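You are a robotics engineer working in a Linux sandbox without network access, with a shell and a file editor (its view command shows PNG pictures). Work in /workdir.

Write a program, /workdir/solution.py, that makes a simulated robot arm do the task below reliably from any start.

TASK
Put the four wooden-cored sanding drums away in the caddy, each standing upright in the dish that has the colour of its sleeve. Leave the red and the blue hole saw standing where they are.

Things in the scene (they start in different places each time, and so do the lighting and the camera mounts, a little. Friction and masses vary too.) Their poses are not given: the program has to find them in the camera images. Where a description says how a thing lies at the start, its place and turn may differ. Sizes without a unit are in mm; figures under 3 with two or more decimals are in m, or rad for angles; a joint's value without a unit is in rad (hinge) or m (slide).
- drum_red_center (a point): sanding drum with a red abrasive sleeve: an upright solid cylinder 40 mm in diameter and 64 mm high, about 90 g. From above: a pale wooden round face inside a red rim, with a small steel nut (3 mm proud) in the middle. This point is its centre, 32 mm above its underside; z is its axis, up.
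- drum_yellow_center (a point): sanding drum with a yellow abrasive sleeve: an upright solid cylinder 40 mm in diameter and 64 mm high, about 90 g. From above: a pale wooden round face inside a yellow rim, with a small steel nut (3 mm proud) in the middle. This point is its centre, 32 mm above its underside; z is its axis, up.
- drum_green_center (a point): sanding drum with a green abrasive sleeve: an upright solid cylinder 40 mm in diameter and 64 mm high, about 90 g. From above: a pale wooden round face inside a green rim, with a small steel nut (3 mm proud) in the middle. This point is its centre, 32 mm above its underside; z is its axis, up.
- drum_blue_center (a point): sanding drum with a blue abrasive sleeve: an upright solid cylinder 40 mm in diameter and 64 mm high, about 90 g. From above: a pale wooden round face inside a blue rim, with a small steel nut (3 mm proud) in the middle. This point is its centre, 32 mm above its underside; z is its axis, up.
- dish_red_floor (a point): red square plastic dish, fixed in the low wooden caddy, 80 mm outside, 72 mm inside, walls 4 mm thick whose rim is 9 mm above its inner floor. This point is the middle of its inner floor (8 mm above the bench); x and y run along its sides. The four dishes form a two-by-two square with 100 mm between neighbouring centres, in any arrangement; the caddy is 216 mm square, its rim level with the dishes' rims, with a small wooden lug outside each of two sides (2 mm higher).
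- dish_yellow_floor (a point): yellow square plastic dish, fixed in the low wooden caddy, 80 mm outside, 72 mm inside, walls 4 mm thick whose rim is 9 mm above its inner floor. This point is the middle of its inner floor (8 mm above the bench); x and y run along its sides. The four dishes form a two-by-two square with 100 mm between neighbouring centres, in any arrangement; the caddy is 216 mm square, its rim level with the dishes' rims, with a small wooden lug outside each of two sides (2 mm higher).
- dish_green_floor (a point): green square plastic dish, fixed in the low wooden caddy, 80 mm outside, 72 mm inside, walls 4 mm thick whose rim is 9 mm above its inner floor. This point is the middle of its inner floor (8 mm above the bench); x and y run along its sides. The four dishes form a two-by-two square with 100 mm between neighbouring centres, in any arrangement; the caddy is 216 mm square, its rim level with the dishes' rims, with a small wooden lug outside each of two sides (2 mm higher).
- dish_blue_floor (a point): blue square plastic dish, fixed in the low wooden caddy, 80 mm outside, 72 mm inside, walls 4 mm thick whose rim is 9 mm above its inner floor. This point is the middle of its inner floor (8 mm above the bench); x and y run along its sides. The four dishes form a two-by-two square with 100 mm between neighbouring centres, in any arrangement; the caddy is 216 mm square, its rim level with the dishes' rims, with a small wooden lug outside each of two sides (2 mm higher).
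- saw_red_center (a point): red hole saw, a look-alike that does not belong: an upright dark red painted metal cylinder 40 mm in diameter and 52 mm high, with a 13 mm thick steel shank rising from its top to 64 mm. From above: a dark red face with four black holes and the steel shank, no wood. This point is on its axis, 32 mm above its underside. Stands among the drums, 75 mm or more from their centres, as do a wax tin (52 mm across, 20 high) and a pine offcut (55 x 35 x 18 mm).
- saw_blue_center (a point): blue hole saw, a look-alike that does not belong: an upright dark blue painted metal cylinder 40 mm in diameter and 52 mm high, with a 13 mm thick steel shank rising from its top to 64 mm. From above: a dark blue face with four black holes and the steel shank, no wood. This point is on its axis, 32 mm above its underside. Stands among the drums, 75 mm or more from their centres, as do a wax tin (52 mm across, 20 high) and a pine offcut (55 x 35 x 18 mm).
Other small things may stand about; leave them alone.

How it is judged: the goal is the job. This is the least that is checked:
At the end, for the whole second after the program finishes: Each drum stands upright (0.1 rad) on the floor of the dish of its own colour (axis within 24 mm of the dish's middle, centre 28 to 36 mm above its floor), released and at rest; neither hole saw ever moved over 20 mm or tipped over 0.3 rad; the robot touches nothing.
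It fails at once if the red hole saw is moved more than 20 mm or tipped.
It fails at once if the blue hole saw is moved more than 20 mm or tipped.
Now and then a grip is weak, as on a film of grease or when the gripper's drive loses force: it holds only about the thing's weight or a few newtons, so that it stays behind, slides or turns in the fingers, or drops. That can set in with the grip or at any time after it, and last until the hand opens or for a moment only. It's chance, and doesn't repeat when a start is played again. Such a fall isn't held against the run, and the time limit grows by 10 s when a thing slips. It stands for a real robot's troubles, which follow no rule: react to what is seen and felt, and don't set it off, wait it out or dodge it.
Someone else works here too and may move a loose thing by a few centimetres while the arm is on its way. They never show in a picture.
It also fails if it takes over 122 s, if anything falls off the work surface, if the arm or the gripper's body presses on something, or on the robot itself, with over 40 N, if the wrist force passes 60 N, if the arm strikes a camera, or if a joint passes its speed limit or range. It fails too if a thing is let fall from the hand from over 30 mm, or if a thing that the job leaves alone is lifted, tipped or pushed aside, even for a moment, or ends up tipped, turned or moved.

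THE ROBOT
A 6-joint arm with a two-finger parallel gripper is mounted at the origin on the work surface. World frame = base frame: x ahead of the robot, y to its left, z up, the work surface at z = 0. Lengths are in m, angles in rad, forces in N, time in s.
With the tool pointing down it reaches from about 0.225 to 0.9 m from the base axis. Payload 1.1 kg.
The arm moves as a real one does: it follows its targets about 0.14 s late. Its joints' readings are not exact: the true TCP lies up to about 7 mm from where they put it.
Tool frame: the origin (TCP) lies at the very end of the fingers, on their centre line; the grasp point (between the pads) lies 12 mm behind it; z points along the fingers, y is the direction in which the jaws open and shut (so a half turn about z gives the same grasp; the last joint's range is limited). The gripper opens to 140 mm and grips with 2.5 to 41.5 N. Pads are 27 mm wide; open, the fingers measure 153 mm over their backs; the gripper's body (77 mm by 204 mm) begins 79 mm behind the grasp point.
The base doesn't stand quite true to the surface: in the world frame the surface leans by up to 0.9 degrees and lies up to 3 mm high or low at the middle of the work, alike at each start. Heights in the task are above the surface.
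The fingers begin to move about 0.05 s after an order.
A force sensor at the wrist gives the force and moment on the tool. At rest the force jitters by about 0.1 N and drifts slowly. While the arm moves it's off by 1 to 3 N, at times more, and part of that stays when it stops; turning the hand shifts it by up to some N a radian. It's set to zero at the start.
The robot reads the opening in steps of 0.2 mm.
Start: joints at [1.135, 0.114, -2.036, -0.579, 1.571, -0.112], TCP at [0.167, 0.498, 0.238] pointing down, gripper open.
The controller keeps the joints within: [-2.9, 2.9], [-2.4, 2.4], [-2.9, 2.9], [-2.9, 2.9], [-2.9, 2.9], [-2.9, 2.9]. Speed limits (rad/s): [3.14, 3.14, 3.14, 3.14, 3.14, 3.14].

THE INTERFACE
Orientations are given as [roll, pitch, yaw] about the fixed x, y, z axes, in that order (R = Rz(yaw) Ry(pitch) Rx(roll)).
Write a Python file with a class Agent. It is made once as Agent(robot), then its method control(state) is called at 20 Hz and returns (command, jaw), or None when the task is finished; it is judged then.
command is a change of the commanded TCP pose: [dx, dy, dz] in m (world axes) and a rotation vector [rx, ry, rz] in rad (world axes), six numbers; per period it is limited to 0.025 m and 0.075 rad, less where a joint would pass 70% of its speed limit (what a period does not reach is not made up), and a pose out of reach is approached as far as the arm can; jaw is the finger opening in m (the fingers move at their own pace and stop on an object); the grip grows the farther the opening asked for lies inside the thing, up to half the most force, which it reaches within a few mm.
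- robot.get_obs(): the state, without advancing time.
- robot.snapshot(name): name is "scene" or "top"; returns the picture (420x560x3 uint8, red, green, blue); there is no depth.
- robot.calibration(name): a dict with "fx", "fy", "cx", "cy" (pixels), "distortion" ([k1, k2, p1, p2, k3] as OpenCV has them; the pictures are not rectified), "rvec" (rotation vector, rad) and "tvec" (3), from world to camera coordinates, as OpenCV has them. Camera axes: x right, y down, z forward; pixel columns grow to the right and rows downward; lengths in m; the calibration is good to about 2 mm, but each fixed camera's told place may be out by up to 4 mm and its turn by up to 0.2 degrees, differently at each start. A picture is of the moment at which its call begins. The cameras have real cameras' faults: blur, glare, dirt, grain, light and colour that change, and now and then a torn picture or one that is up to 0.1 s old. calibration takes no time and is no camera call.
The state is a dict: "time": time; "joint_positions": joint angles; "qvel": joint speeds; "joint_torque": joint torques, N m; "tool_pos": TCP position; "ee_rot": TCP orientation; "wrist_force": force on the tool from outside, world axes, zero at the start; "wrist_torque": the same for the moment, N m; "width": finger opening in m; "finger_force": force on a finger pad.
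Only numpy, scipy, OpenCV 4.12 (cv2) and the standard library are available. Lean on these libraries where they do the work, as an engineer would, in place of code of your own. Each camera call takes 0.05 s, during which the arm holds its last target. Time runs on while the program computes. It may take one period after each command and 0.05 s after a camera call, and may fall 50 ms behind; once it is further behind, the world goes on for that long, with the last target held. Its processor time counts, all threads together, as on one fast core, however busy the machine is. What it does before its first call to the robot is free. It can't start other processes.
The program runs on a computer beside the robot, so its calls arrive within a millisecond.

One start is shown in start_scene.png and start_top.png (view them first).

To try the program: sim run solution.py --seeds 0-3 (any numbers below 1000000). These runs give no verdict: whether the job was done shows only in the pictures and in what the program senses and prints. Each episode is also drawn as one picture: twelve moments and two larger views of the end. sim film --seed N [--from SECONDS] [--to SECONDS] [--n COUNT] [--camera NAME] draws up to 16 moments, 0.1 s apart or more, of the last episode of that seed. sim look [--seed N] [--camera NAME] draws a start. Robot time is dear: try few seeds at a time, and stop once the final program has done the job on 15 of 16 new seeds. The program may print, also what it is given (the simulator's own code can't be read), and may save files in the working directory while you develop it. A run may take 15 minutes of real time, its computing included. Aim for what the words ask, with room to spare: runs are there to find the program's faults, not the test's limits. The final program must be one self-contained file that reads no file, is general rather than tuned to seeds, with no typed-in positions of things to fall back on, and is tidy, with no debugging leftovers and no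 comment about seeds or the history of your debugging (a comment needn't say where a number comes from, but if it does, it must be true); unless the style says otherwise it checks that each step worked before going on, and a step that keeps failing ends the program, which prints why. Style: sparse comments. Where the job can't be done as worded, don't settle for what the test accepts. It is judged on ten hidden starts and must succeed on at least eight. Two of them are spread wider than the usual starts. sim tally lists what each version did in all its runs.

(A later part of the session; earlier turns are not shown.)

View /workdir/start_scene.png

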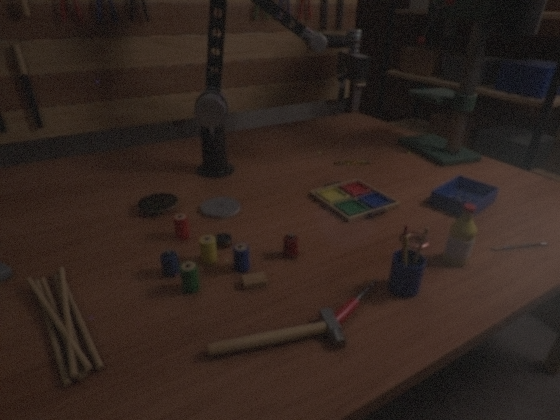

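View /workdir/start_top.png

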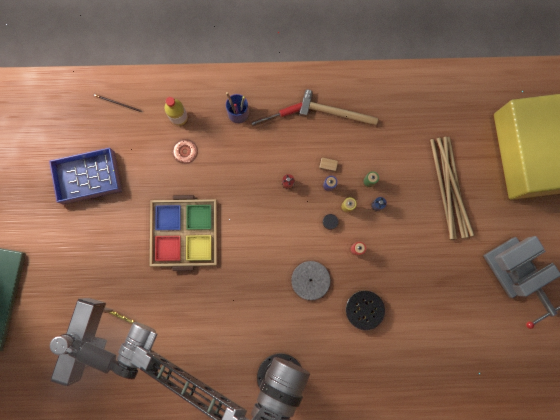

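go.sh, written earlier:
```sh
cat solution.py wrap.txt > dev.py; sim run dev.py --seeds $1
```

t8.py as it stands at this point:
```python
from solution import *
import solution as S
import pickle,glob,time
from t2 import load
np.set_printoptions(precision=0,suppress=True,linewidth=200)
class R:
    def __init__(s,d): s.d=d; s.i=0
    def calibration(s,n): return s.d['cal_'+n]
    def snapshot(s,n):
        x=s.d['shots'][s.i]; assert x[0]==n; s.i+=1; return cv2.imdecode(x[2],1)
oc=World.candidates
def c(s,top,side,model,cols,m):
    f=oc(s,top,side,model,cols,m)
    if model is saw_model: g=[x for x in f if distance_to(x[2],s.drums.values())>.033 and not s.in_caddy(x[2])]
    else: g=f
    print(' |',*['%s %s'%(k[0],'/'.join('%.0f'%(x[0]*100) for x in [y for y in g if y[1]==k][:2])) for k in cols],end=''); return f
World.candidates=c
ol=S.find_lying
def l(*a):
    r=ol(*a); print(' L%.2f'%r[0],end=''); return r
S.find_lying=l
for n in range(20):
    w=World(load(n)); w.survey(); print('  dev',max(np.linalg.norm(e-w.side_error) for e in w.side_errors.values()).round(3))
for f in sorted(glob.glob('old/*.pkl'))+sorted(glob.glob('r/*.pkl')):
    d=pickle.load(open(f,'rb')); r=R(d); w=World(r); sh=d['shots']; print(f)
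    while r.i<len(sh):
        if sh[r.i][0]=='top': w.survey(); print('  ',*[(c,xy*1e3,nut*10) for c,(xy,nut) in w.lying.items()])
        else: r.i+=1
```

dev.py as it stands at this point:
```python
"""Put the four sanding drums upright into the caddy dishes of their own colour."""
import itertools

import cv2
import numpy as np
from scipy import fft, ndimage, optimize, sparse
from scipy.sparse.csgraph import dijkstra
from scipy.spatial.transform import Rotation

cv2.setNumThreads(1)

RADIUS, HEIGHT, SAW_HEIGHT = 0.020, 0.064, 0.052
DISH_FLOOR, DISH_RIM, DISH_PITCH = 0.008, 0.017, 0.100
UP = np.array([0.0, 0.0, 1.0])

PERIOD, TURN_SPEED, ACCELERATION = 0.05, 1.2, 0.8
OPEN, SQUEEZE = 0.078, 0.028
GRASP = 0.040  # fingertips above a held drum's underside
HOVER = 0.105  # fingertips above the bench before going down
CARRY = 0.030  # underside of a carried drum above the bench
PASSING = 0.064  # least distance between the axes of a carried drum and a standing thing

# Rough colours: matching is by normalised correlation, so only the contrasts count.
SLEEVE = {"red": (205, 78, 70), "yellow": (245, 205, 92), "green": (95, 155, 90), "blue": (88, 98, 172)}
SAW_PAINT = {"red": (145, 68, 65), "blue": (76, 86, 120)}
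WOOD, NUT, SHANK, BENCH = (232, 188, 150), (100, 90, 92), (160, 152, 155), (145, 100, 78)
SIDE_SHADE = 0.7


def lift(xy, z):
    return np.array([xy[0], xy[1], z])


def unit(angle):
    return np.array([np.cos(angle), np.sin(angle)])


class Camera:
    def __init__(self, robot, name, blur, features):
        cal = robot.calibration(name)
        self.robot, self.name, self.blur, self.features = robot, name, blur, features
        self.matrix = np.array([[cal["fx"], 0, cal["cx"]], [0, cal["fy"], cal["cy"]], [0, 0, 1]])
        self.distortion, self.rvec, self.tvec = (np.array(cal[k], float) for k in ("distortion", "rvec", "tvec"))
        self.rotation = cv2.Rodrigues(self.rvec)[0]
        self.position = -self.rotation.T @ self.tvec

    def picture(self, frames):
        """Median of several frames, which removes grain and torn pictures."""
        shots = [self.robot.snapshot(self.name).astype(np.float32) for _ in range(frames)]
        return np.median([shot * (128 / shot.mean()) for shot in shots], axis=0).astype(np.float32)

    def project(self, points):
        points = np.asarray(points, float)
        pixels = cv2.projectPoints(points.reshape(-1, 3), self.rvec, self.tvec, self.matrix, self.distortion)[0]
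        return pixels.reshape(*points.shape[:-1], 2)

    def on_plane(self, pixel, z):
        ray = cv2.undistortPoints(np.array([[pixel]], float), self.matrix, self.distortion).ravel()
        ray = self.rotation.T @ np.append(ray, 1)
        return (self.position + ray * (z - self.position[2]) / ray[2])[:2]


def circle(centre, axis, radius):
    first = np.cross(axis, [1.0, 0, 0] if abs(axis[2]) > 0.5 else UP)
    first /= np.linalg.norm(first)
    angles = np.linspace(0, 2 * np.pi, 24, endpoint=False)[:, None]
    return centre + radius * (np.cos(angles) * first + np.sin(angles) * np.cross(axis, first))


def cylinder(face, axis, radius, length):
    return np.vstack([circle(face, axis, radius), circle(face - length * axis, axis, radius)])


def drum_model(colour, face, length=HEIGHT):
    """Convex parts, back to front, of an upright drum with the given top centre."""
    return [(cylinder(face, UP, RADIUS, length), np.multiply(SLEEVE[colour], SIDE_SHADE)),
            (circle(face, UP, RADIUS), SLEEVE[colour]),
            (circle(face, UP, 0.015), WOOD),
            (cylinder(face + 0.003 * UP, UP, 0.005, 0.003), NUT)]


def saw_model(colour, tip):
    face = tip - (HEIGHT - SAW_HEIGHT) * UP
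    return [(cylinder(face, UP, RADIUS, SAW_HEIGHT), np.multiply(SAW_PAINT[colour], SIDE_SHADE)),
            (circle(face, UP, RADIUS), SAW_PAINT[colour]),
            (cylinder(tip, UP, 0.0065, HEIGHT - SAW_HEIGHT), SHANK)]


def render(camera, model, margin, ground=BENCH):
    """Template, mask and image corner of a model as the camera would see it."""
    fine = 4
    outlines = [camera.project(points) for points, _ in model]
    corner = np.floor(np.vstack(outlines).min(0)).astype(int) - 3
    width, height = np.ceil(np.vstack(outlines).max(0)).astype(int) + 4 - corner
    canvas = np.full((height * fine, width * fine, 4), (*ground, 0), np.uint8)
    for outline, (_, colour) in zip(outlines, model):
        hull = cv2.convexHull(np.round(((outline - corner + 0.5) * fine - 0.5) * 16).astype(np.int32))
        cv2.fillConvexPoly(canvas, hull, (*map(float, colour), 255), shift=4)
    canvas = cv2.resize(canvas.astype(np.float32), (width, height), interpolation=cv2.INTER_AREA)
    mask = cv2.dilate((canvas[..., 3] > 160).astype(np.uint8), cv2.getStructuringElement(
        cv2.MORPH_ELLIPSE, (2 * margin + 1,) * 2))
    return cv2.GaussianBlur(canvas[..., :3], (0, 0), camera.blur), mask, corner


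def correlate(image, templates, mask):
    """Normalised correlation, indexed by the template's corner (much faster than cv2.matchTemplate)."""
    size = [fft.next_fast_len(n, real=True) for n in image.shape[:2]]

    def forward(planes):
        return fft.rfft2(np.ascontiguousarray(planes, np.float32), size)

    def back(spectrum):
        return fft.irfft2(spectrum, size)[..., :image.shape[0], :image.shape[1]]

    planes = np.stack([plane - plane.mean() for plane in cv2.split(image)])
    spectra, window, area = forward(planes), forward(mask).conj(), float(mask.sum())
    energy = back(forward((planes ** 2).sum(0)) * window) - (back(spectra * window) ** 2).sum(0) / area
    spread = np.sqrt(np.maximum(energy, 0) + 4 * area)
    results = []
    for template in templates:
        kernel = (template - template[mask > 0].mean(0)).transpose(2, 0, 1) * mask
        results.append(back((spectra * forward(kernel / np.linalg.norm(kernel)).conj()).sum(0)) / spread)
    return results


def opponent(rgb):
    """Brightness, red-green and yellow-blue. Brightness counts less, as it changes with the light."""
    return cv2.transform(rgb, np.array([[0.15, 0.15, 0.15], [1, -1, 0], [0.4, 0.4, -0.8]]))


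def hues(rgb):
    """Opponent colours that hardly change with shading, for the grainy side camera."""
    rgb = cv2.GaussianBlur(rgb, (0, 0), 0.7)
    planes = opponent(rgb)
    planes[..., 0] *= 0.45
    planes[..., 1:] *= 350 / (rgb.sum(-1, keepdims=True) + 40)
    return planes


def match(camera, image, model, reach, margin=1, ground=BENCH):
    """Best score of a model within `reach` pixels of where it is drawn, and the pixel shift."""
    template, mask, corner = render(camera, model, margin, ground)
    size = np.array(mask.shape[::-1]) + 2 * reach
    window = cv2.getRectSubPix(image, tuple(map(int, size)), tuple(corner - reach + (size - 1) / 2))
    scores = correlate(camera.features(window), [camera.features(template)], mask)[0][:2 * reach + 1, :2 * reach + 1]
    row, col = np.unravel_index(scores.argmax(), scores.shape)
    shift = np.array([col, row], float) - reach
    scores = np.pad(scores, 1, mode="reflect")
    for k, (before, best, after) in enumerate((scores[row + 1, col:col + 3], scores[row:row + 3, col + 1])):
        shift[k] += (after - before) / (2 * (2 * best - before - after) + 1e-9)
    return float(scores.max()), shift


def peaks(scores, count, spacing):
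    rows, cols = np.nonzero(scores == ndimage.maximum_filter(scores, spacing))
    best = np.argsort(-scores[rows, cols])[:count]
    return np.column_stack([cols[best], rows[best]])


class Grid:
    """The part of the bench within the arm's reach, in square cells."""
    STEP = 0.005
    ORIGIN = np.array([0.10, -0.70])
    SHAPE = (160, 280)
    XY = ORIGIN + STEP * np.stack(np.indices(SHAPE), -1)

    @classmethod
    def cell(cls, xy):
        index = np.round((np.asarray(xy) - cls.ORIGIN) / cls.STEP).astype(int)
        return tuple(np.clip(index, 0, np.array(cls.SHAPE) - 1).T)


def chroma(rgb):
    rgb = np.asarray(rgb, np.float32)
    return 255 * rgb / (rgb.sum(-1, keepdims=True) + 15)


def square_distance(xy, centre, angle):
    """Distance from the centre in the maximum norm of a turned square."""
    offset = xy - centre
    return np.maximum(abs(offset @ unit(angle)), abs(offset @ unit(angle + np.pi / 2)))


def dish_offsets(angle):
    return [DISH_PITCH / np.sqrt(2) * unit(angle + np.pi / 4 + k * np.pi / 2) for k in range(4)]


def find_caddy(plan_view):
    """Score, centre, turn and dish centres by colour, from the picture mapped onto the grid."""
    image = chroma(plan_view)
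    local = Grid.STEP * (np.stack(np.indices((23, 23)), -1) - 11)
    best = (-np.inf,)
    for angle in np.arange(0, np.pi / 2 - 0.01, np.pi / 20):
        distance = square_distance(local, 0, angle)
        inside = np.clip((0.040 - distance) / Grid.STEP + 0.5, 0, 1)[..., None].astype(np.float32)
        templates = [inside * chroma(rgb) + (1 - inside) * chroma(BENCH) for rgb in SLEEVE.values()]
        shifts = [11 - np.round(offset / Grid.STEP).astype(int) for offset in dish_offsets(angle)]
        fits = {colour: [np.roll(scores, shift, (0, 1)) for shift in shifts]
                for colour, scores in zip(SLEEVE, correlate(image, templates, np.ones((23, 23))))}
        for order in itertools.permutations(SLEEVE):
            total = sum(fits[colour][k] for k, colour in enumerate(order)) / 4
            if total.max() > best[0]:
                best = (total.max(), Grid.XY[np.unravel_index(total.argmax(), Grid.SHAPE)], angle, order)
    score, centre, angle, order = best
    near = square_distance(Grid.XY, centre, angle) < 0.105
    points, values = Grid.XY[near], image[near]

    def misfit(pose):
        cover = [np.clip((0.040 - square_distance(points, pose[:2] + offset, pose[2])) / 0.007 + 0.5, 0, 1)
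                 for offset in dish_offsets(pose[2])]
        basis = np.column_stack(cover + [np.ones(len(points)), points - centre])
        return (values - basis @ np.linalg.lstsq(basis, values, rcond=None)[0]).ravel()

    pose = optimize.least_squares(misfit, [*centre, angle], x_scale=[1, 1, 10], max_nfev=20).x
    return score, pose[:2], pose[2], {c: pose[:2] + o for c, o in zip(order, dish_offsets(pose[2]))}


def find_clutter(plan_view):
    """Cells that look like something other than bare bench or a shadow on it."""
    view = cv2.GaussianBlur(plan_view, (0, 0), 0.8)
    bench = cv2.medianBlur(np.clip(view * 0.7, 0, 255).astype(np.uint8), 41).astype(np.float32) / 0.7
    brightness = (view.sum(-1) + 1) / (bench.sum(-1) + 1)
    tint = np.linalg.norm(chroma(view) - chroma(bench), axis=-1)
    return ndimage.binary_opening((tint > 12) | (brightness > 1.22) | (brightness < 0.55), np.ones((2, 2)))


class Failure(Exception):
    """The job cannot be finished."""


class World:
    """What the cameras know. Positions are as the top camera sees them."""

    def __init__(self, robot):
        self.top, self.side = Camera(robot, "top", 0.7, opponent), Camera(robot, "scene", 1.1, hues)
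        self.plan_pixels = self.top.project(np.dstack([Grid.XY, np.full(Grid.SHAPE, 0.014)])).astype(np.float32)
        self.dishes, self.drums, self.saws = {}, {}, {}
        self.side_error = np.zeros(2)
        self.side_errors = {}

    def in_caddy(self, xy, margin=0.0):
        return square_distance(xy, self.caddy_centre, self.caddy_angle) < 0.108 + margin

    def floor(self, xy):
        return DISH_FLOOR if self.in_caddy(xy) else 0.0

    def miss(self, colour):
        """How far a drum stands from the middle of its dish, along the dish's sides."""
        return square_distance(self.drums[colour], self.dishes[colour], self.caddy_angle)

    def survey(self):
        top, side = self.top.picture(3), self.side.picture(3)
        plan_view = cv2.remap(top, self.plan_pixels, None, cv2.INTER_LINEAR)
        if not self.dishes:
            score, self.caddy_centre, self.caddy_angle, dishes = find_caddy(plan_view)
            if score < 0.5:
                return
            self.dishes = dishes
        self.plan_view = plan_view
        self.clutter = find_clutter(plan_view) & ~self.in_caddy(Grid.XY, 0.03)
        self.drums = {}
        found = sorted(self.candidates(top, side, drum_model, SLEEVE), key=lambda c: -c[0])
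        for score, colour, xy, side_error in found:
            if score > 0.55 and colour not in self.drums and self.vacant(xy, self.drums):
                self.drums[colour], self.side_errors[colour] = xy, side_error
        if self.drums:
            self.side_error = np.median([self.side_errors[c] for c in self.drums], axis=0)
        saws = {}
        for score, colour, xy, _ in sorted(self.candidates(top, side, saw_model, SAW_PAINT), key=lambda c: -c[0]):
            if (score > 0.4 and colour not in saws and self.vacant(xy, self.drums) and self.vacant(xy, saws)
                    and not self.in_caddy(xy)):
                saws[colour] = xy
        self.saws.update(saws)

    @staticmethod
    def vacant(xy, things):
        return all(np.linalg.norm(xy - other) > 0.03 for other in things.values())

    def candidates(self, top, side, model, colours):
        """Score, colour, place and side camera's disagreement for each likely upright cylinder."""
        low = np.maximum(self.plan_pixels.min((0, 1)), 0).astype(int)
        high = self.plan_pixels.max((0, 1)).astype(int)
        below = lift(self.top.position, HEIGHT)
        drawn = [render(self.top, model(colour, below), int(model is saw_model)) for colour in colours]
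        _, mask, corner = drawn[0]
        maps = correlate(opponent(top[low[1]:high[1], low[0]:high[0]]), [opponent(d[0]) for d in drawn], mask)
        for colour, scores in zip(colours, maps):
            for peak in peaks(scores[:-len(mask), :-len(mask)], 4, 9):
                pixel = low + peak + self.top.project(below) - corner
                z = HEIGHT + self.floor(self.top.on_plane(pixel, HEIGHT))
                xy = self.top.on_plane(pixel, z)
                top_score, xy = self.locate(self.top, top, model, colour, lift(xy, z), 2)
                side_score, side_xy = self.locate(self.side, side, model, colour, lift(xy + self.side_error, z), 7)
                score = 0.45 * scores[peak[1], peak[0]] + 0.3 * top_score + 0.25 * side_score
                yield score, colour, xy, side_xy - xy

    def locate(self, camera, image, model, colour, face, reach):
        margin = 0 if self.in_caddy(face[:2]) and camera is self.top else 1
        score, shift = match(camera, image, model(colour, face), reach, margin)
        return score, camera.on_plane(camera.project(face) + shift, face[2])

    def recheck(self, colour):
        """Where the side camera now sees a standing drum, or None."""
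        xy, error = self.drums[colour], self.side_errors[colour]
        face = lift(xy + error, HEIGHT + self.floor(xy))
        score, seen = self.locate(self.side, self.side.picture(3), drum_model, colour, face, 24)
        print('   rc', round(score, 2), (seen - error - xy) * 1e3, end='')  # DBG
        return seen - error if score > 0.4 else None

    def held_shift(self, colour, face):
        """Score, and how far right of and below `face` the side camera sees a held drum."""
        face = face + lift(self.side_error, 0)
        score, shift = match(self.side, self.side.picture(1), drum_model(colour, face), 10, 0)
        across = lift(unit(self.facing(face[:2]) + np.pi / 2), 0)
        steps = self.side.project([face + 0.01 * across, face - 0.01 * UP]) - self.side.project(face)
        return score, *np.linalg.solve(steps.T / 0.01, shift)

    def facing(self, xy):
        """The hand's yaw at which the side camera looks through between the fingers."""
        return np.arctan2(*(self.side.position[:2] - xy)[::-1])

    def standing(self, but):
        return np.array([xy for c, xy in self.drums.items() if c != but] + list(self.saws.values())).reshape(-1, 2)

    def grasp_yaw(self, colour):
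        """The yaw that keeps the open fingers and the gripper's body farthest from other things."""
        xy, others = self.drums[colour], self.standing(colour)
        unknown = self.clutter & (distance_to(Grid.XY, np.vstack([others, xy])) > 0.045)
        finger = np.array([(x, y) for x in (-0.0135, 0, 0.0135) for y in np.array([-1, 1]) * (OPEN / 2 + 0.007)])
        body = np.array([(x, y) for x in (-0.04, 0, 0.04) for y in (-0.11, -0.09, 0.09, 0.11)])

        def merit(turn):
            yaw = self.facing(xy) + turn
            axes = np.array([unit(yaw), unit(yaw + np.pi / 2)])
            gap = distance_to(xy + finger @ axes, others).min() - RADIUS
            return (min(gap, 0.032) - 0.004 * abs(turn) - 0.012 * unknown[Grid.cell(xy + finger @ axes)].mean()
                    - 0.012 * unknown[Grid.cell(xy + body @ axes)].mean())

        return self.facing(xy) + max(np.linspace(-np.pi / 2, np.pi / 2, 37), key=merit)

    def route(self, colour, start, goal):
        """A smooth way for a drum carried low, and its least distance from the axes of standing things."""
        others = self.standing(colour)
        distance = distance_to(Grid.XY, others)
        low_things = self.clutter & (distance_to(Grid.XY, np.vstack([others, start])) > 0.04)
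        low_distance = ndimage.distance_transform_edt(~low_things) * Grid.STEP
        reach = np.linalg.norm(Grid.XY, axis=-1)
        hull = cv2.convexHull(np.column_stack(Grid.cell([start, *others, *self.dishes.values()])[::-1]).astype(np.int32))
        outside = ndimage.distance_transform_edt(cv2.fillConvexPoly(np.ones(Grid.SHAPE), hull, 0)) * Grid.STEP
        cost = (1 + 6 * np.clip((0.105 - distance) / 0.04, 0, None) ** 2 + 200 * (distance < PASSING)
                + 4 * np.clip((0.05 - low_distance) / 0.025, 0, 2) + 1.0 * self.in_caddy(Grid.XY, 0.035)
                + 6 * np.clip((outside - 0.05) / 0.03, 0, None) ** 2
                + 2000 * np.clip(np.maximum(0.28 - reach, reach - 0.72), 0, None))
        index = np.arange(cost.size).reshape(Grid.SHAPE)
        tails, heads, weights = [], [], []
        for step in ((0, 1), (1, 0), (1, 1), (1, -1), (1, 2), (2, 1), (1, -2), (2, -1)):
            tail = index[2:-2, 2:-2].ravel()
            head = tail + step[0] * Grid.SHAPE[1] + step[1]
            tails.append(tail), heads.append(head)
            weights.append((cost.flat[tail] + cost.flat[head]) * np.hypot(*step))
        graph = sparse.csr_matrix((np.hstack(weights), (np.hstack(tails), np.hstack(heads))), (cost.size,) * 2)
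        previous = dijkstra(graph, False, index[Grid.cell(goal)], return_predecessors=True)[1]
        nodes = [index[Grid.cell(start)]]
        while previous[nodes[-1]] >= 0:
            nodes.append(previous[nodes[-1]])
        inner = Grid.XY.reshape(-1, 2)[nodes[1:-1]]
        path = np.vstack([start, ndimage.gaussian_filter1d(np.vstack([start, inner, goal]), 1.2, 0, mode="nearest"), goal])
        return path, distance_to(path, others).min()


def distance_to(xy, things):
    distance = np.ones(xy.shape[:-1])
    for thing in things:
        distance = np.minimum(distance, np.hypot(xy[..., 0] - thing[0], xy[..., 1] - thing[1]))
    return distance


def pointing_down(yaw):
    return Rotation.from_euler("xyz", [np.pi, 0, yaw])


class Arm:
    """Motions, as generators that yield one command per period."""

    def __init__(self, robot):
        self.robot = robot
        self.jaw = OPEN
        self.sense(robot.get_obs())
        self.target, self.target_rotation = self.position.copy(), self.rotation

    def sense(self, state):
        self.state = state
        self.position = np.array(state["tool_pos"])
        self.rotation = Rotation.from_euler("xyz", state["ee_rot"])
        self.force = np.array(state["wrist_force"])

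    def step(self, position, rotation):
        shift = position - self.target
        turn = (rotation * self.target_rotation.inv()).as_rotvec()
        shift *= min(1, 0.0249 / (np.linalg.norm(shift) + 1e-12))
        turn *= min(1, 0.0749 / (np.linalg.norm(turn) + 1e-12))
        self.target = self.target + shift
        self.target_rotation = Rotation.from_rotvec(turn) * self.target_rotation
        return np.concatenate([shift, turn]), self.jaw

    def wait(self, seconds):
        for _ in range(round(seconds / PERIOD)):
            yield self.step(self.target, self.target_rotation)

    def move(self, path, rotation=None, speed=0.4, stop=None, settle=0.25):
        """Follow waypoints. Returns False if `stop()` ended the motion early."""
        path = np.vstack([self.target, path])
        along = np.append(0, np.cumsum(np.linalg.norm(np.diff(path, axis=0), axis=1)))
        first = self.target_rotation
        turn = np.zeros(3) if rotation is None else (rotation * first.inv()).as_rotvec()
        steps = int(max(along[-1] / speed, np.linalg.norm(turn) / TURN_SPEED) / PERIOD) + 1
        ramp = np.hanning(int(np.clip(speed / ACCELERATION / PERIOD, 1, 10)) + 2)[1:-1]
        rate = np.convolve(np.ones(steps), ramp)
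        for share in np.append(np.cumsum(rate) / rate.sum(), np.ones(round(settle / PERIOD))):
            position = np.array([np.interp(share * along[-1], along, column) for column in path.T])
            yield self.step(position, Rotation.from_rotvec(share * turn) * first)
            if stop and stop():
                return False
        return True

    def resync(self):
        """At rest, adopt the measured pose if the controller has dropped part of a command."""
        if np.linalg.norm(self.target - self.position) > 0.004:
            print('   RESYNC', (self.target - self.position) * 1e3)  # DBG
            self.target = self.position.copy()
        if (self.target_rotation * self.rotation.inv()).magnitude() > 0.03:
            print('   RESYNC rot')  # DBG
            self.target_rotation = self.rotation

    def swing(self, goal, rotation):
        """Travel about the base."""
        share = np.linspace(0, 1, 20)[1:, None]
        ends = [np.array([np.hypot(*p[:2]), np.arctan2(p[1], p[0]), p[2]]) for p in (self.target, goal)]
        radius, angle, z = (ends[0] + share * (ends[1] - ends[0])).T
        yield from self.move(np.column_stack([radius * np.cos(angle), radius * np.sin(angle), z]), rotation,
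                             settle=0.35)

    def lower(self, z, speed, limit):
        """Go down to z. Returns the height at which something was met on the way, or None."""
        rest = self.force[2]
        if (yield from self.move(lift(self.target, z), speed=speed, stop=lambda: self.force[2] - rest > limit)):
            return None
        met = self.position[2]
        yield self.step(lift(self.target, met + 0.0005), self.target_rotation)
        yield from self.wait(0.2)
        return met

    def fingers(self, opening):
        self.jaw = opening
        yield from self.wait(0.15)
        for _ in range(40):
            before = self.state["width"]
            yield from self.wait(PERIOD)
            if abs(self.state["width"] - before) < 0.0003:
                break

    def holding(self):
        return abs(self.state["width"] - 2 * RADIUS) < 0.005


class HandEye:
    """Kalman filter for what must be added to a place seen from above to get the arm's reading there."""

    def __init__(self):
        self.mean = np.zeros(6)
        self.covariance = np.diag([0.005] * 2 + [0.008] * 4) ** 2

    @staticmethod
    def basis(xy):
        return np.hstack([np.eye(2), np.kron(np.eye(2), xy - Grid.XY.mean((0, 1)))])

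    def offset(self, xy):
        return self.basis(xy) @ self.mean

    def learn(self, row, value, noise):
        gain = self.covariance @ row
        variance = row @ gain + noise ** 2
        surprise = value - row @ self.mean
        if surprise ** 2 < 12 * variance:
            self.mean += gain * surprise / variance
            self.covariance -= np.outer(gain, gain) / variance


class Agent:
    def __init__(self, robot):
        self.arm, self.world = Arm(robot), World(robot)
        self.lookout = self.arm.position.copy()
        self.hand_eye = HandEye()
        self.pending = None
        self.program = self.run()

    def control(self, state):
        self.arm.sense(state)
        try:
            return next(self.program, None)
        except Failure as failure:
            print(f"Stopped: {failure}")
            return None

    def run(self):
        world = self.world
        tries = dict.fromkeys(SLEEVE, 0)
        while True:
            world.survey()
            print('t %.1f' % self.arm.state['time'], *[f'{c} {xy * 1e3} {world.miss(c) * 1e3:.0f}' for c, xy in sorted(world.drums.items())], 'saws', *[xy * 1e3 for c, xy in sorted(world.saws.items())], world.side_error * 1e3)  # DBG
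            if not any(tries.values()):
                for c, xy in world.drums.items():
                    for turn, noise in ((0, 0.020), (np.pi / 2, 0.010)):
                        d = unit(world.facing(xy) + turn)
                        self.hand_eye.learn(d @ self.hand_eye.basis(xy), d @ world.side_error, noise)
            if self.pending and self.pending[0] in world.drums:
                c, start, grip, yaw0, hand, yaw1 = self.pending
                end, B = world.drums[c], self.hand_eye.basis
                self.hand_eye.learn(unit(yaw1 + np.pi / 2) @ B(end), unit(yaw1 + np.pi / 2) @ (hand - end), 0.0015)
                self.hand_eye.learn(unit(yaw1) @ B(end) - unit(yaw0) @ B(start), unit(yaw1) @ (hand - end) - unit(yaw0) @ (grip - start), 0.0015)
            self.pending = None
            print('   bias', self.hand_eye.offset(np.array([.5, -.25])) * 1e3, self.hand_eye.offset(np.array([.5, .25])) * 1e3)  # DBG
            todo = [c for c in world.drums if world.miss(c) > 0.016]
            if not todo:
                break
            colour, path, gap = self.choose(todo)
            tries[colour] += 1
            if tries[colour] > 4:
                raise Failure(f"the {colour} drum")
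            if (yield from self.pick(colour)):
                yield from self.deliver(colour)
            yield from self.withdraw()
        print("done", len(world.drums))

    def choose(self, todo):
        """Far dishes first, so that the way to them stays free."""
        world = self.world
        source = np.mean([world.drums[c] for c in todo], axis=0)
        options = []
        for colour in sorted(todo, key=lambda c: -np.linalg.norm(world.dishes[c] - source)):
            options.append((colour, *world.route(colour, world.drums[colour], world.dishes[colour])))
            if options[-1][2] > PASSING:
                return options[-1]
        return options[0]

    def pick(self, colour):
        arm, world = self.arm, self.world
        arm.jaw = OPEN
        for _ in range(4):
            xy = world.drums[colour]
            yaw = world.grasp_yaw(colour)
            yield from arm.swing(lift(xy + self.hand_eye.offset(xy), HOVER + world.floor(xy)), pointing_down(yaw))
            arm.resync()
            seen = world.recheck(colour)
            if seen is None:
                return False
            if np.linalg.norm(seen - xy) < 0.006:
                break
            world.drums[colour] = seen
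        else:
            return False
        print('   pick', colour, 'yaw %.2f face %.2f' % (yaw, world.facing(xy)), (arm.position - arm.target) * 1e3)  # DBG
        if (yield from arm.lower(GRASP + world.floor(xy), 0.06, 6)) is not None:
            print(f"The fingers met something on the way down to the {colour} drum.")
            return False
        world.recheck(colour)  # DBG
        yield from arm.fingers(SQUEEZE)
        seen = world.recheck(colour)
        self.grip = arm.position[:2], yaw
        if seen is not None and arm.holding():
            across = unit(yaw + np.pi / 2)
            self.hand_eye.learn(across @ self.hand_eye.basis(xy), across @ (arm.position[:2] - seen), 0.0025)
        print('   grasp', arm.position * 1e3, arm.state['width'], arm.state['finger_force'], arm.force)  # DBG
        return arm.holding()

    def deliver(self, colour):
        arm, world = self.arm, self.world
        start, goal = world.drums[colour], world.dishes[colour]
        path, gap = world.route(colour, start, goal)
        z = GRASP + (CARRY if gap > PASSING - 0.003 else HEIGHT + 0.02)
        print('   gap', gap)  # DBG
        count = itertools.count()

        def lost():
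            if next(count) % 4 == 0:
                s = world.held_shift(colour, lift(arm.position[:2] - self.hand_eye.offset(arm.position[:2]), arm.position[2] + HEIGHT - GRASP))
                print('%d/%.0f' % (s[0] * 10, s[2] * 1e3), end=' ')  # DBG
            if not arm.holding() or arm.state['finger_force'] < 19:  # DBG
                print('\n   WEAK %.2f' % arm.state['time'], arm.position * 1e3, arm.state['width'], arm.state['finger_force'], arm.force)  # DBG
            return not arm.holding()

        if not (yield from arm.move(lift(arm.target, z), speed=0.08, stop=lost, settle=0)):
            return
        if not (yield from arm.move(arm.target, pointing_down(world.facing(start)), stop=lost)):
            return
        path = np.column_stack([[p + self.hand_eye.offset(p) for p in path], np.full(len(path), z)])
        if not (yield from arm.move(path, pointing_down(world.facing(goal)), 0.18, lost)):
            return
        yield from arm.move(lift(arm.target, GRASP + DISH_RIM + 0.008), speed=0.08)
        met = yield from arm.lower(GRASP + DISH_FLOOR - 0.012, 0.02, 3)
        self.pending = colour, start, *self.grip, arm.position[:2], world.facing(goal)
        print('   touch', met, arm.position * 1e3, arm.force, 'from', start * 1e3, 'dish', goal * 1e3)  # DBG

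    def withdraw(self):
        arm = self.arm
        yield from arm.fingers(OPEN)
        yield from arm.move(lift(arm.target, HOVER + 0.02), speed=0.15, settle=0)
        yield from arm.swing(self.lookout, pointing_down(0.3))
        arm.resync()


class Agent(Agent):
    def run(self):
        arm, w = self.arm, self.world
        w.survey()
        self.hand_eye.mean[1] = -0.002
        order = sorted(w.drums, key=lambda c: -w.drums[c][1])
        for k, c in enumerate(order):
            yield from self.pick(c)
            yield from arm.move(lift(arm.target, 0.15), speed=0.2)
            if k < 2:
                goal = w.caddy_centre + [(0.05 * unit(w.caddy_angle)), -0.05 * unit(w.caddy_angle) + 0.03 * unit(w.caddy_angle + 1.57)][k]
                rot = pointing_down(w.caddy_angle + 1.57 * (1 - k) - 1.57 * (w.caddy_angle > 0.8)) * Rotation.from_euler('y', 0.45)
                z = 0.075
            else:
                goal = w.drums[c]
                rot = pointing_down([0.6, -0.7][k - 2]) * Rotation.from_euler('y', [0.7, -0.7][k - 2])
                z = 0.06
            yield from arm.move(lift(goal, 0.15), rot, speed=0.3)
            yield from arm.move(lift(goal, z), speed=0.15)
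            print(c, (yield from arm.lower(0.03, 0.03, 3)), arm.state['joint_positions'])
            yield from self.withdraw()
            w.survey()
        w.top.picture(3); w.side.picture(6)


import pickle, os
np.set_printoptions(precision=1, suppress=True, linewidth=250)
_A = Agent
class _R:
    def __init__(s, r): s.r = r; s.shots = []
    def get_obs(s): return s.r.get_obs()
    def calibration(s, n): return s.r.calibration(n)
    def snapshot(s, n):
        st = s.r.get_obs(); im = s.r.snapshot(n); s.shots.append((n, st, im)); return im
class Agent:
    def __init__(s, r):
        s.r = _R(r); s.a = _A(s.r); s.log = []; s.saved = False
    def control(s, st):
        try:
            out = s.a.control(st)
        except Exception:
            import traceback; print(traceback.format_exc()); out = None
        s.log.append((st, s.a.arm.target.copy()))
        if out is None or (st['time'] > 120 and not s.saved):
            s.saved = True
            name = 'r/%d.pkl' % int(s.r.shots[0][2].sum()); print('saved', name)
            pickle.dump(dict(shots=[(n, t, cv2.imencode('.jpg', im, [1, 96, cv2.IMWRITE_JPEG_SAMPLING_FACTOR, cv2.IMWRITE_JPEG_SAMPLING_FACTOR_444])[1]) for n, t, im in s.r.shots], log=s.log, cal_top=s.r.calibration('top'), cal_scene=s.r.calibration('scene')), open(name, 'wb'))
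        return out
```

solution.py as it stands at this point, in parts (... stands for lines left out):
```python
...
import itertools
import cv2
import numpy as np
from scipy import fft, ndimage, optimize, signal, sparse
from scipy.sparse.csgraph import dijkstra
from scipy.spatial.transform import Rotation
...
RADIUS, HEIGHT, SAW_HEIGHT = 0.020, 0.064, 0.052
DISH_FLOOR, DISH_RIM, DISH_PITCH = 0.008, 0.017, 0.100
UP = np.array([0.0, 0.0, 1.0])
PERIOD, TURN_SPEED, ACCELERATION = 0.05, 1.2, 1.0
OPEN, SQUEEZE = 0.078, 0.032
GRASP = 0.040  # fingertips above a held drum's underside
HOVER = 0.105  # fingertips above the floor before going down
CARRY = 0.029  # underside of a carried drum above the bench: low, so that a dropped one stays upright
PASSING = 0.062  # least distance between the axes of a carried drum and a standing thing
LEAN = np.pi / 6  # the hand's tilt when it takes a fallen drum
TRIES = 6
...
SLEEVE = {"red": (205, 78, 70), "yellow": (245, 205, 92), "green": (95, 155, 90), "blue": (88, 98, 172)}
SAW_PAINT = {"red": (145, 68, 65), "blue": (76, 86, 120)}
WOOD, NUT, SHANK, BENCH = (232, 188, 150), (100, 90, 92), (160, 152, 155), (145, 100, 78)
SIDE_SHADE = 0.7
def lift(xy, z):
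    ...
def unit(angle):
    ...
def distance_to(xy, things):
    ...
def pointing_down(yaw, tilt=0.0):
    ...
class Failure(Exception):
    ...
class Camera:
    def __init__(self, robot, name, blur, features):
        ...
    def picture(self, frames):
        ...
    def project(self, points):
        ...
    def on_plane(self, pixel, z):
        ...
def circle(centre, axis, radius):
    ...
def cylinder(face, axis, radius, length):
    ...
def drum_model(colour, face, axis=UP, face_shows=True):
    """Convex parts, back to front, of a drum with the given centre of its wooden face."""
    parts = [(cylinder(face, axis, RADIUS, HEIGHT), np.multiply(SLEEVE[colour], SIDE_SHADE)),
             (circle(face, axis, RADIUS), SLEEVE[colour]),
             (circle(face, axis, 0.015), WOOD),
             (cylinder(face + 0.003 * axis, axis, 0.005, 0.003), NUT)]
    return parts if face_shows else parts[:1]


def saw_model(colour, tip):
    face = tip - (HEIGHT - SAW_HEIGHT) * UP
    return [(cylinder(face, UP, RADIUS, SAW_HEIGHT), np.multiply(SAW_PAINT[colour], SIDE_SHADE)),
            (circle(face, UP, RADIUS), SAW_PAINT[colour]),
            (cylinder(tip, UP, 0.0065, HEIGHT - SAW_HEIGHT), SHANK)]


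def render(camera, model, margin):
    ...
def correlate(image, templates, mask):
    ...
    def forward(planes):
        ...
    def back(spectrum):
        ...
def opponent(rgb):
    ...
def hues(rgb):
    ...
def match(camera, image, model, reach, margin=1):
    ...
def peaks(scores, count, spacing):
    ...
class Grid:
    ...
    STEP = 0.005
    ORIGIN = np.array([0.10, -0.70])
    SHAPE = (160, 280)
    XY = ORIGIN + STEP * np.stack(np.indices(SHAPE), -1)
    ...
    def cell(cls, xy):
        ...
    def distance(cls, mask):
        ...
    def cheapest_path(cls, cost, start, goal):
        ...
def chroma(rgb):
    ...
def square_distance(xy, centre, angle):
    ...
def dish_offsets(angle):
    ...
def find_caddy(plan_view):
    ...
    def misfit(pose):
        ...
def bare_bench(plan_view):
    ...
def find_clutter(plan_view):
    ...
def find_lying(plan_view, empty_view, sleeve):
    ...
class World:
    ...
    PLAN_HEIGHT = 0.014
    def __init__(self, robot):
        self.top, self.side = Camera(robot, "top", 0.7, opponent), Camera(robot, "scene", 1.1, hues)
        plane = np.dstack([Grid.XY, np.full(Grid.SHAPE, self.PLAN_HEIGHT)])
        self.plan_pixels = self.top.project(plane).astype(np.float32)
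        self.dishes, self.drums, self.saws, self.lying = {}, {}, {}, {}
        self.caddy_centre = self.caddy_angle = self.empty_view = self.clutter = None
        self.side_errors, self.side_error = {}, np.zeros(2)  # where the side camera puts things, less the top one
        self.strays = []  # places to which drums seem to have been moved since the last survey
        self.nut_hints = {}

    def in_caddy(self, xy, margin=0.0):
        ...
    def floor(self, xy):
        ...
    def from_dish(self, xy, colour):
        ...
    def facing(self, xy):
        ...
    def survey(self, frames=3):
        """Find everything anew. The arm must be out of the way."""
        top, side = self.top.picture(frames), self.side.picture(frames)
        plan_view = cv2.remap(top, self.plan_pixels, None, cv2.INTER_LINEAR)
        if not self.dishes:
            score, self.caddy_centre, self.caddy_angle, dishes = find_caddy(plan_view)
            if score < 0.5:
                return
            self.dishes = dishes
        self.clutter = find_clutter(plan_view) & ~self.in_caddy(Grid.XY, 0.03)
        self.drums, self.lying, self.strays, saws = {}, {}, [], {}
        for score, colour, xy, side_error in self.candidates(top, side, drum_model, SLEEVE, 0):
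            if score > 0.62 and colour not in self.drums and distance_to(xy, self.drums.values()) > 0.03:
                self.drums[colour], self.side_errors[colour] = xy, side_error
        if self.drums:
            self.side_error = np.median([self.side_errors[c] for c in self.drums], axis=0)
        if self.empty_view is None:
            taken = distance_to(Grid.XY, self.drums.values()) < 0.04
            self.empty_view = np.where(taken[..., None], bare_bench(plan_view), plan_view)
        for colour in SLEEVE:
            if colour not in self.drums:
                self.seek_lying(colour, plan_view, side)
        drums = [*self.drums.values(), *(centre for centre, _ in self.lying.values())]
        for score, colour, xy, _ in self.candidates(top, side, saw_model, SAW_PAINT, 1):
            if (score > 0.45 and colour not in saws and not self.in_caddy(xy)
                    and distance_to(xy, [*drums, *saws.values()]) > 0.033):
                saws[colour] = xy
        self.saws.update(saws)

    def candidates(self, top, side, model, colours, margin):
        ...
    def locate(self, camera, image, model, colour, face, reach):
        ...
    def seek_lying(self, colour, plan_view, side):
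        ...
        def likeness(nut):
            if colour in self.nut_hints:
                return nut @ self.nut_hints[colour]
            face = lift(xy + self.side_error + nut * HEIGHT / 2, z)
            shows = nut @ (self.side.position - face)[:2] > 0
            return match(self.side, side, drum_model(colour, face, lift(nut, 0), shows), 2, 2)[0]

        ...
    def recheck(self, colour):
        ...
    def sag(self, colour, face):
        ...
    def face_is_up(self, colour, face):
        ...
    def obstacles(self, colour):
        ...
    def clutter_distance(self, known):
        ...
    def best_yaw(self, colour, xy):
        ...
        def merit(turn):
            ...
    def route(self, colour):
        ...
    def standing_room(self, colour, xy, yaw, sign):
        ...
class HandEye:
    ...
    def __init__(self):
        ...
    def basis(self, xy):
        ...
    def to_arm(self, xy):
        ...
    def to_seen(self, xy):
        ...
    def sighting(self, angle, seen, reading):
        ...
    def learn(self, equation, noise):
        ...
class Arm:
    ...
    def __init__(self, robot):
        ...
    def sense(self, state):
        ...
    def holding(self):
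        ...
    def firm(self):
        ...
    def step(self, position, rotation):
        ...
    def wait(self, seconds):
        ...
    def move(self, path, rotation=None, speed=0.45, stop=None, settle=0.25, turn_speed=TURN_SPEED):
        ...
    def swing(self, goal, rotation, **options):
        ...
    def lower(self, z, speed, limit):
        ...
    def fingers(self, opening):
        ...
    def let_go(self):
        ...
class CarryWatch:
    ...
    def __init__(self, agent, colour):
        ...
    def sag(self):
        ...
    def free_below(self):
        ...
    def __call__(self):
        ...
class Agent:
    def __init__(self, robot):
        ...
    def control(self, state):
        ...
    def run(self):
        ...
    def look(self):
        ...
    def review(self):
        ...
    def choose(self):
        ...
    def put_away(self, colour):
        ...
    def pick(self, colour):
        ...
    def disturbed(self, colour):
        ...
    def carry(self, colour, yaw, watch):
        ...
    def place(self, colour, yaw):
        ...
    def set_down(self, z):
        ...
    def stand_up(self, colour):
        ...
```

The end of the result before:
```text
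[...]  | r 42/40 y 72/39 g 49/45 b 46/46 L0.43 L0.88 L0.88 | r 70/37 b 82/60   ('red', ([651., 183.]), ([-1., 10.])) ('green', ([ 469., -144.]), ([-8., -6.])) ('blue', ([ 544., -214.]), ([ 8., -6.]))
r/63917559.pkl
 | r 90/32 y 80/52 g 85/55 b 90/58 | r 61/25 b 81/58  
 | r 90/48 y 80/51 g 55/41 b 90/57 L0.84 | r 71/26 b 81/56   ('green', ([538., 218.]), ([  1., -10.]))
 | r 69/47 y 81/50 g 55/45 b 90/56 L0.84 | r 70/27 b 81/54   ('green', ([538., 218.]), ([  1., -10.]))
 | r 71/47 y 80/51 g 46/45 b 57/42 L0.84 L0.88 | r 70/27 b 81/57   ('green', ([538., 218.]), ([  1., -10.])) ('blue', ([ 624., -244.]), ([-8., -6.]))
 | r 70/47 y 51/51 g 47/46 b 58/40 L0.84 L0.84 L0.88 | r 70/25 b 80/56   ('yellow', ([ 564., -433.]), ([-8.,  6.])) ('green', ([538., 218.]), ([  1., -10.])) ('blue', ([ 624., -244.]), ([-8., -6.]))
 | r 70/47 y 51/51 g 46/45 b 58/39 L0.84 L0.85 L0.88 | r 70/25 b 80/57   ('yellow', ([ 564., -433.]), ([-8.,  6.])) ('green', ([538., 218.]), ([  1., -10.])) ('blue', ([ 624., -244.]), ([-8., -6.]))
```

```bash
cd /workdir; python - <<'E'
s=open('solution.py').read()
a=s.index("    parts = [(cylinder(face, axis"); b=s.index("def saw_model")
s=s[:a]+'''    shade = 1.0 if axis[2] > 0.5 else 0.8 * SIDE_SHADE
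    parts = [(cylinder(face, axis, RADIUS, HEIGHT), np.multiply(SLEEVE[colour], SIDE_SHADE)),
             (circle(face, axis, RADIUS), np.multiply(SLEEVE[colour], shade)),
             (circle(face, axis, 0.015), np.multiply(WOOD, shade)),
             (cylinder(face + 0.003 * axis, axis, 0.005, 0.003), np.multiply(NUT, shade))]
    return parts if face_shows else parts[:1]


'''+s[b:]
s=s.replace('''            if score > 0.62 and colour not in self.drums and distance_to(xy, self.drums.values()) > 0.03:
                self.drums[colour], self.side_errors[colour] = xy, side_error
''','''            if (score > self.least_scores.get(colour, 0.45) and colour not in self.drums
                    and distance_to(xy, self.drums.values()) > 0.03):
                self.drums[colour], self.side_errors[colour] = xy, side_error
                self.least_scores.setdefault(colour, np.clip(score - 0.14, 0.45, 0.64))
''')
s=s.replace("        self.nut_hints = {}\n","        self.least_scores = {}  # below these a drum is not standing; set from its first sighting\n        self.nut_hints = {}\n")
open('solution.py','w').write(s)
t=open('t8.py').read()
t=t.replace("for n in range(20):","om=S.match\ndef m(c,i,mo,r,mg=1):\n    x=om(c,i,mo,r,mg)\n    if (r,mg)==(2,2): print(' <%d %.2f>'%(len(mo),x[0]),end='')\n    return x\nS.match=m\nfor n in (11,):").replace("sorted(glob.glob('old/*.pkl'))+","").replace("World.candidates=c","")
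open('t9.py','w').write(t)
E
OMP_NUM_THREADS=1 python t9.py | sed 's/array//g'
```

```text
  dev 0.01
r/122190074.pkl
  
 L0.49 <1 0.42> <4 0.55>   ('red', ([651., 183.]), ([  1., -10.]))
 L0.45 <1 0.41> <4 0.53>   ('red', ([651., 183.]), ([  1., -10.]))
 L0.46 <1 0.43> <4 0.51> L0.88 <4 0.75> <1 0.71>   ('red', ([651., 183.]), ([  1., -10.])) ('green', ([ 469., -144.]), ([8., 6.]))
 L0.44 <1 0.41> <4 0.45> L0.88 <4 0.84> <1 0.86> L0.89 <1 0.69> <4 0.84>   ('red', ([651., 183.]), ([  1., -10.])) ('green', ([ 469., -144.]), ([-8., -6.])) ('blue', ([ 544., -214.]), ([ 8., -6.]))
 L0.43 <1 0.41> <4 0.44> L0.88 <4 0.83> <1 0.85> L0.88 <1 0.70> <4 0.83>   ('red', ([651., 183.]), ([  1., -10.])) ('green', ([ 469., -144.]), ([-8., -6.])) ('blue', ([ 544., -214.]), ([ 8., -6.]))
r/63917559.pkl
  
 L0.84 <1 0.48> <4 0.59>   ('green', ([538., 218.]), ([  1., -10.]))
 L0.84 <1 0.56> <4 0.65>   ('green', ([538., 218.]), ([  1., -10.]))
 L0.84 <1 0.56> <4 0.65> L0.88 <4 0.88> <1 0.91>   ('green', ([538., 218.]), ([  1., -10.])) ('blue', ([ 624., -244.]), ([-8., -6.]))
 L0.84 <1 0.37> <4 0.27> L0.84 <1 0.55> <4 0.64> L0.88 <4 0.88> <1 0.90>   ('yellow', ([ 564., -433.]), ([-8.,  6.])) ('green', ([538., 218.]), ([  1., -10.])) ('blue', ([ 624., -244.]), ([-8., -6.]))
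 L0.84 <1 0.37> <4 0.27> L0.85 <1 0.55> <4 0.65> L0.88 <4 0.87> <1 0.90>   ('yellow', ([ 564., -433.]), ([-8.,  6.])) ('green', ([538., 218.]), ([  1., -10.])) ('blue', ([ 624., -244.]), ([-8., -6.]))
```

```bash
cd /workdir; python - <<'E'
s=open('solution.py').read()
s=s.replace("lift(nut, 0), shows), 2, 2)","lift(nut, 0), shows), 4, 2)")
s=s.replace('''        if self.drums:
            self.side_error = np.median([self.side_errors[c] for c in self.drums], axis=0)
        if self.empty_view is None:
''','''        if self.empty_view is None:
            if not self.drums:
                return
            self.side_error = np.median([self.side_errors[c] for c in self.drums], axis=0)
''')
open('solution.py','w').write(s)
w=open('wrap.txt').read()
w=w.replace("_A = Agent","""_A = Agent
def _trace(cls, name, fmt):
    f = getattr(cls, name)
    def g(s, *a, **k):
        r = f(s, *a, **k); print('  %.1f' % _T[0], name, fmt(s, a, r)); return r
    setattr(cls, name, g)
_T = [0]
_trace(World, 'survey', lambda s, a, r: ' '.join(f'{c} {xy*1e3} {s.from_dish(xy,c)*1e3:.0f}' for c, xy in sorted(s.drums.items())) + ' saws ' + ' '.join(str(xy*1e3) for c, xy in sorted(s.saws.items())) + ''.join(f' LYING {c} {v[0]*1e3} {v[1]}' for c, v in s.lying.items()))
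_trace(World, 'recheck', lambda s, a, r: f'{a[0]} {None if r is None else (r - s.drums[a[0]])*1e3} {[x*1e3 for x in s.strays] or ""}')
_trace(World, 'face_is_up', lambda s, a, r: r)
_trace(World, 'standing_room', lambda s, a, r: (r[0]*1e3, r[1], a[2], a[3]))
_lower = Arm.lower
def _l(s, *a):
    r = yield from _lower(s, *a)
    if r is not None: print('  %.1f met %.1f' % (_T[0], r*1e3), s.position*1e3)
    return r
Arm.lower = _l
""").replace("        try:\n            out","        _T[0] = st['time']\n        try:\n            out")
open('wrap.txt','w').write(w)
E
OMP_NUM_THREADS=1 python t9.py | sed 's/array//g' | tail -2
cat > tip.txt <<'E'


class Agent(Agent):
    def tip(self, c, goal, yaw, tilt, z):
        arm = self.arm
        for _ in range(4):
            ok = yield from self.pick(c)
            if ok:
                yield from arm.move(lift(arm.target, 0.13), speed=0.2)
                if arm.firm(): break
            yield from self.home()
        yield from arm.move(lift(self.world.drums[c] if goal is None else goal, 0.14), pointing_down(yaw, tilt), speed=0.3)
        yield from arm.move(lift(arm.target, z), speed=0.15)
        yield from arm.lower(0.03, 0.03, 3)
        yield from self.home()

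    def home(self):
        yield from self.arm.let_go()
        yield from self.arm.swing(self.lookout, pointing_down(0.3))
        yield from self.look()

    def run(self):
        w = self.world
        yield from self.look()
        self.hand_eye.mean[1] = -0.002
        order = sorted(w.drums, key=lambda c: -w.drums[c][1])
        SCENARIO
        for _ in range(3):
            if w.lying:
                yield from self.stand_up(next(iter(w.lying)))
                yield from self.home()
E
cat > tipgo.sh <<'E'
python - "$1" <<'P'
import sys
open('dev.py','w').write(open('solution.py').read()+open('tip.txt').read().replace('SCENARIO',sys.argv[1])+open('wrap.txt').read())
P
sim run dev.py --seeds $2 | cut -c1-260
E
mv r/* old/; sh tipgo.sh "yield from self.tip(order[0], w.caddy_centre + 0.05 * unit(w.caddy_angle), w.caddy_angle + 1.57 - 1.57 * (w.caddy_angle > 0.8), 0.45, 0.075); yield from self.tip(order[2], None, 0.9, 0.7, 0.06)" 8-9
```

```text
 L0.84 L0.84 L0.88   ('yellow', ([ 564., -433.]), ([-8.,  6.])) ('green', ([538., 218.]), ([  1., -10.])) ('blue', ([ 624., -244.]), ([-8., -6.]))
 L0.84 L0.85 L0.88   ('yellow', ([ 564., -433.]), ([-8.,  6.])) ('green', ([538., 218.]), ([  1., -10.])) ('blue', ([ 624., -244.]), ([-8., -6.]))
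seed 8: ran (93.72 s, 1.97 s of it while the program computed)
  peaks (forces smoothed over 0.04 s; joint_speed as a share of its limit): {'wrist_N': 13.72, 'joint_speed': 0.6}; upsets: ['drum_red was moved 16 mm at 3.5 s']
  printed:
      0.0 survey blue [ 641.2 -236.4] 563 green [ 543.  -146.5] 456 red [ 412.8 -229.3] 412 yellow [ 547.8 -424.6] 629 saws [ 595.1 -325.5] [ 479.2 -106.8]
      3.9 recheck green [-0.2  0.2] [array([ 421., -216.])]
      5.5 recheck green [-0.4 -0.4] [array([ 421., -216.])]
      6.0 recheck green [-0.5  0.4] [array([ 421., -216.])]
      11.1 met 58.3 [532.3 265.2  58.6]
      14.1 survey blue [ 641.2 -236.4] 563 red [ 421.8 -216.4] 401 yellow [ 547.6 -424.6] 629 saws [ 595.1 -325.5] [ 479.3 -107. ] LYING green [537.6 217.8] [ 0.1 -1. ]
      17.5 recheck blue [ 0.5 -0.1] [array([ 411.7, -189. ])]
      19.2 recheck blue [ 0.1 -0.4] [array([ 411.7, -189. ]), array([ 375.6, -237.1])]
      19.7 recheck blue [-1.4  3.8] [array([ 411.7, -189. ]), array([ 375.6, -237.1])]
      23.9 met 43.7 [ 642.  -236.8   44.2]
      27.9 survey red [ 421.8 -216.4] 401 yellow [ 547.7 -424.6] 629 saws [ 595.2 -325.4] [ 479.4 -106.9] LYING green [537.6 217.8] [ 0.1 -1. ] LYING blue [ 623.9 -254.1] [0.6 0.8]
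    The green drum has fallen over; standing it up.
      27.9 standing_room (array([550.,  95.]), np.float64(1.7418359522638205), np.float64(1.7016960206944713), np.float64(-1.0))
      34.0 met 22.6 [538.8 215.4  22.8]
      39.4 face_is_up True
      41.1 met 36.7 [552.6  92.7  37. ]
      46.2 survey green [550.4 106.4] 209 red [ 421.8 -216.4] 401 yellow [ 547.7 -424.6] 629 saws [ 595.2 -325.4] [ 479.4 -106.9] LYING blue [ 623.9 -254.1] [0.6 0.8]
    The blue drum has fallen over; standing it up.
      46.2 standing_room (array([ 430., -325.]), np.float64(0.9235846598918462), np.float64(0.9162978572970228), np.float64(1.0))
      58.2 face_is_up False
    The blue drum is upside down; laying it back to take it from the other end.
      63.1 met 15.6 [ 433.  -329.1   15.9]
      68.6 survey green [550.4 106.4] 209 red [ 421.9 -216.4] 401 yellow [ 547.7 -424.6] 629 saws [ 595.1 -325.5] [ 479.4 -106.9] LYING blue [ 434.6 -323.8] [-0.6 -0.8]
    The blue drum has fallen over; standing it up.
      68.6 standing_room (array([ 220., -490.]), np.float64(0.42200502990221755), np.float64(0.9162978572970286), np.float64(-1.0))
      81.0 face_is_up False
    The blue drum is upside down; laying it back to take it from the other end.
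      85.8 met 16.7 [ 222.6 -494.    16.9]
      91.9 survey green [550.4 106.4] 209 red [ 421.8 -216.4] 401 yellow [ 547.6 -424.6] 629 saws [ 595.1 -325.5] [ 479.4 -106.9] LYING blue [ 220.3 -493.2] [0.9 0.4]
    saved r/63607748.pkl
seed 9: ran (96.23 s, 1.68 s of it while the program computed)
  peaks (forces smoothed over 0.04 s; joint_speed as a share of its limit): {'wrist_N': 23.8, 'joint_speed': 0.62}; upsets: ['drum_red was moved 22 mm at 2.4 s']
  printed:
      0.4 survey blue [ 516.  -201.4] 345 green [ 483.4 -133.1] 271 red [436.5  53.7] 233 yellow [640.9  -1.9] 273 saws [ 468.  -329.2] [ 602.5 -318.2]
      3.2 recheck red [-19.4 -10.2] 
    The red drum or its neighbour seems to have moved; looking again.
      5.7 survey blue [ 516.  -201.5] 345 green [ 483.4 -133.1] 271 red [417.2  42.7] 254 yellow [640.9  -1.7] 273 saws [ 467.9 -329.2] [ 602.6 -318.8]
      8.2 recheck red [-0.8  0.6] 
      9.9 recheck red [-1.1  0.2] 
      10.4 recheck red [1.2 4.8] 
      15.6 met 58.1 [640.8 225.6  58.3]
      18.6 survey blue [ 515.9 -201.4] 345 green [ 483.4 -133.1] 271 yellow [640.7  -1.9] 273 saws [ 468.  -329.2] [ 602.5 -318.4] LYING red [651.2 183.1] [ 0.1 -1. ]
      21.6 recheck green [0.1 0.2] 
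      23.3 recheck green [ 0.9 -2.2] 
      23.8 recheck green [1.3 0.7] 
      28.4 met 45.9 [ 483.5 -133.1   46.2]
      31.9 survey blue [ 515.9 -201.5] 345 yellow [640.7  -1.8] 273 saws [ 468.  -329.2] [ 602.5 -318.3] LYING red [651.2 183.1] [ 0.1 -1. ] LYING green [ 474.4 -149.5] [0.6 0.8]
    The red drum has fallen over; standing it up.
      31.9 standing_room (array([535.,  20.]), np.float64(1.60816210459768), np.float64(1.7016960206944716), np.float64(-1.0))
      38.0 met 23.3 [649.4 178.2  23.7]
      43.6 face_is_up True
      45.2 met 34.9 [533.7  15.4  35.2]
      50.4 survey blue [ 515.9 -201.4] 345 red [536.9  32.1] 220 yellow [640.8  -1.8] 273 saws [ 468.1 -329.1] [ 602.5 -318.3] LYING green [ 474.4 -149.5] [0.6 0.8]
    The green drum has fallen over; standing it up.
      50.4 standing_room (array([430.,  20.]), np.float64(-1.5243181954438936), np.float64(0.9162978572970231), np.float64(1.0))
      64.0 face_is_up False
    The green drum is upside down; laying it back to take it from the other end.
      69.0 met 15.2 [428.3  14.7  15.5]
      73.8 survey blue [ 515.9 -201.5] 345 red [537.   32.2] 220 yellow [640.9  -1.9] 273 saws [ 468.  -329.3] [ 602.4 -318.7] LYING green [434.5  19.9] [0. 1.]
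    The green drum has fallen over; standing it up.
      73.8 standing_room (array([385., 140.]), np.float64(-1.2220253232109894), np.float64(1.5707963267948974), np.float64(1.0))
      87.5 face_is_up True
      89.4 met 29.6 [383.  134.9  29.8]
      94.5 survey blue [ 516.  -201.5] 345 green [386.7 144. ] 264 red [536.8  32. ] 220 yellow [640.5  -1.7] 273 saws [ 467.9 -329.1] [ 602.3 -318.1]
    saved r/122152469.pkl
seed 8 drawn, picture: /workdir/pics/film_32_8.png
seed 9 drawn, picture: /workdir/pics/film_32_9.png
2 run
```

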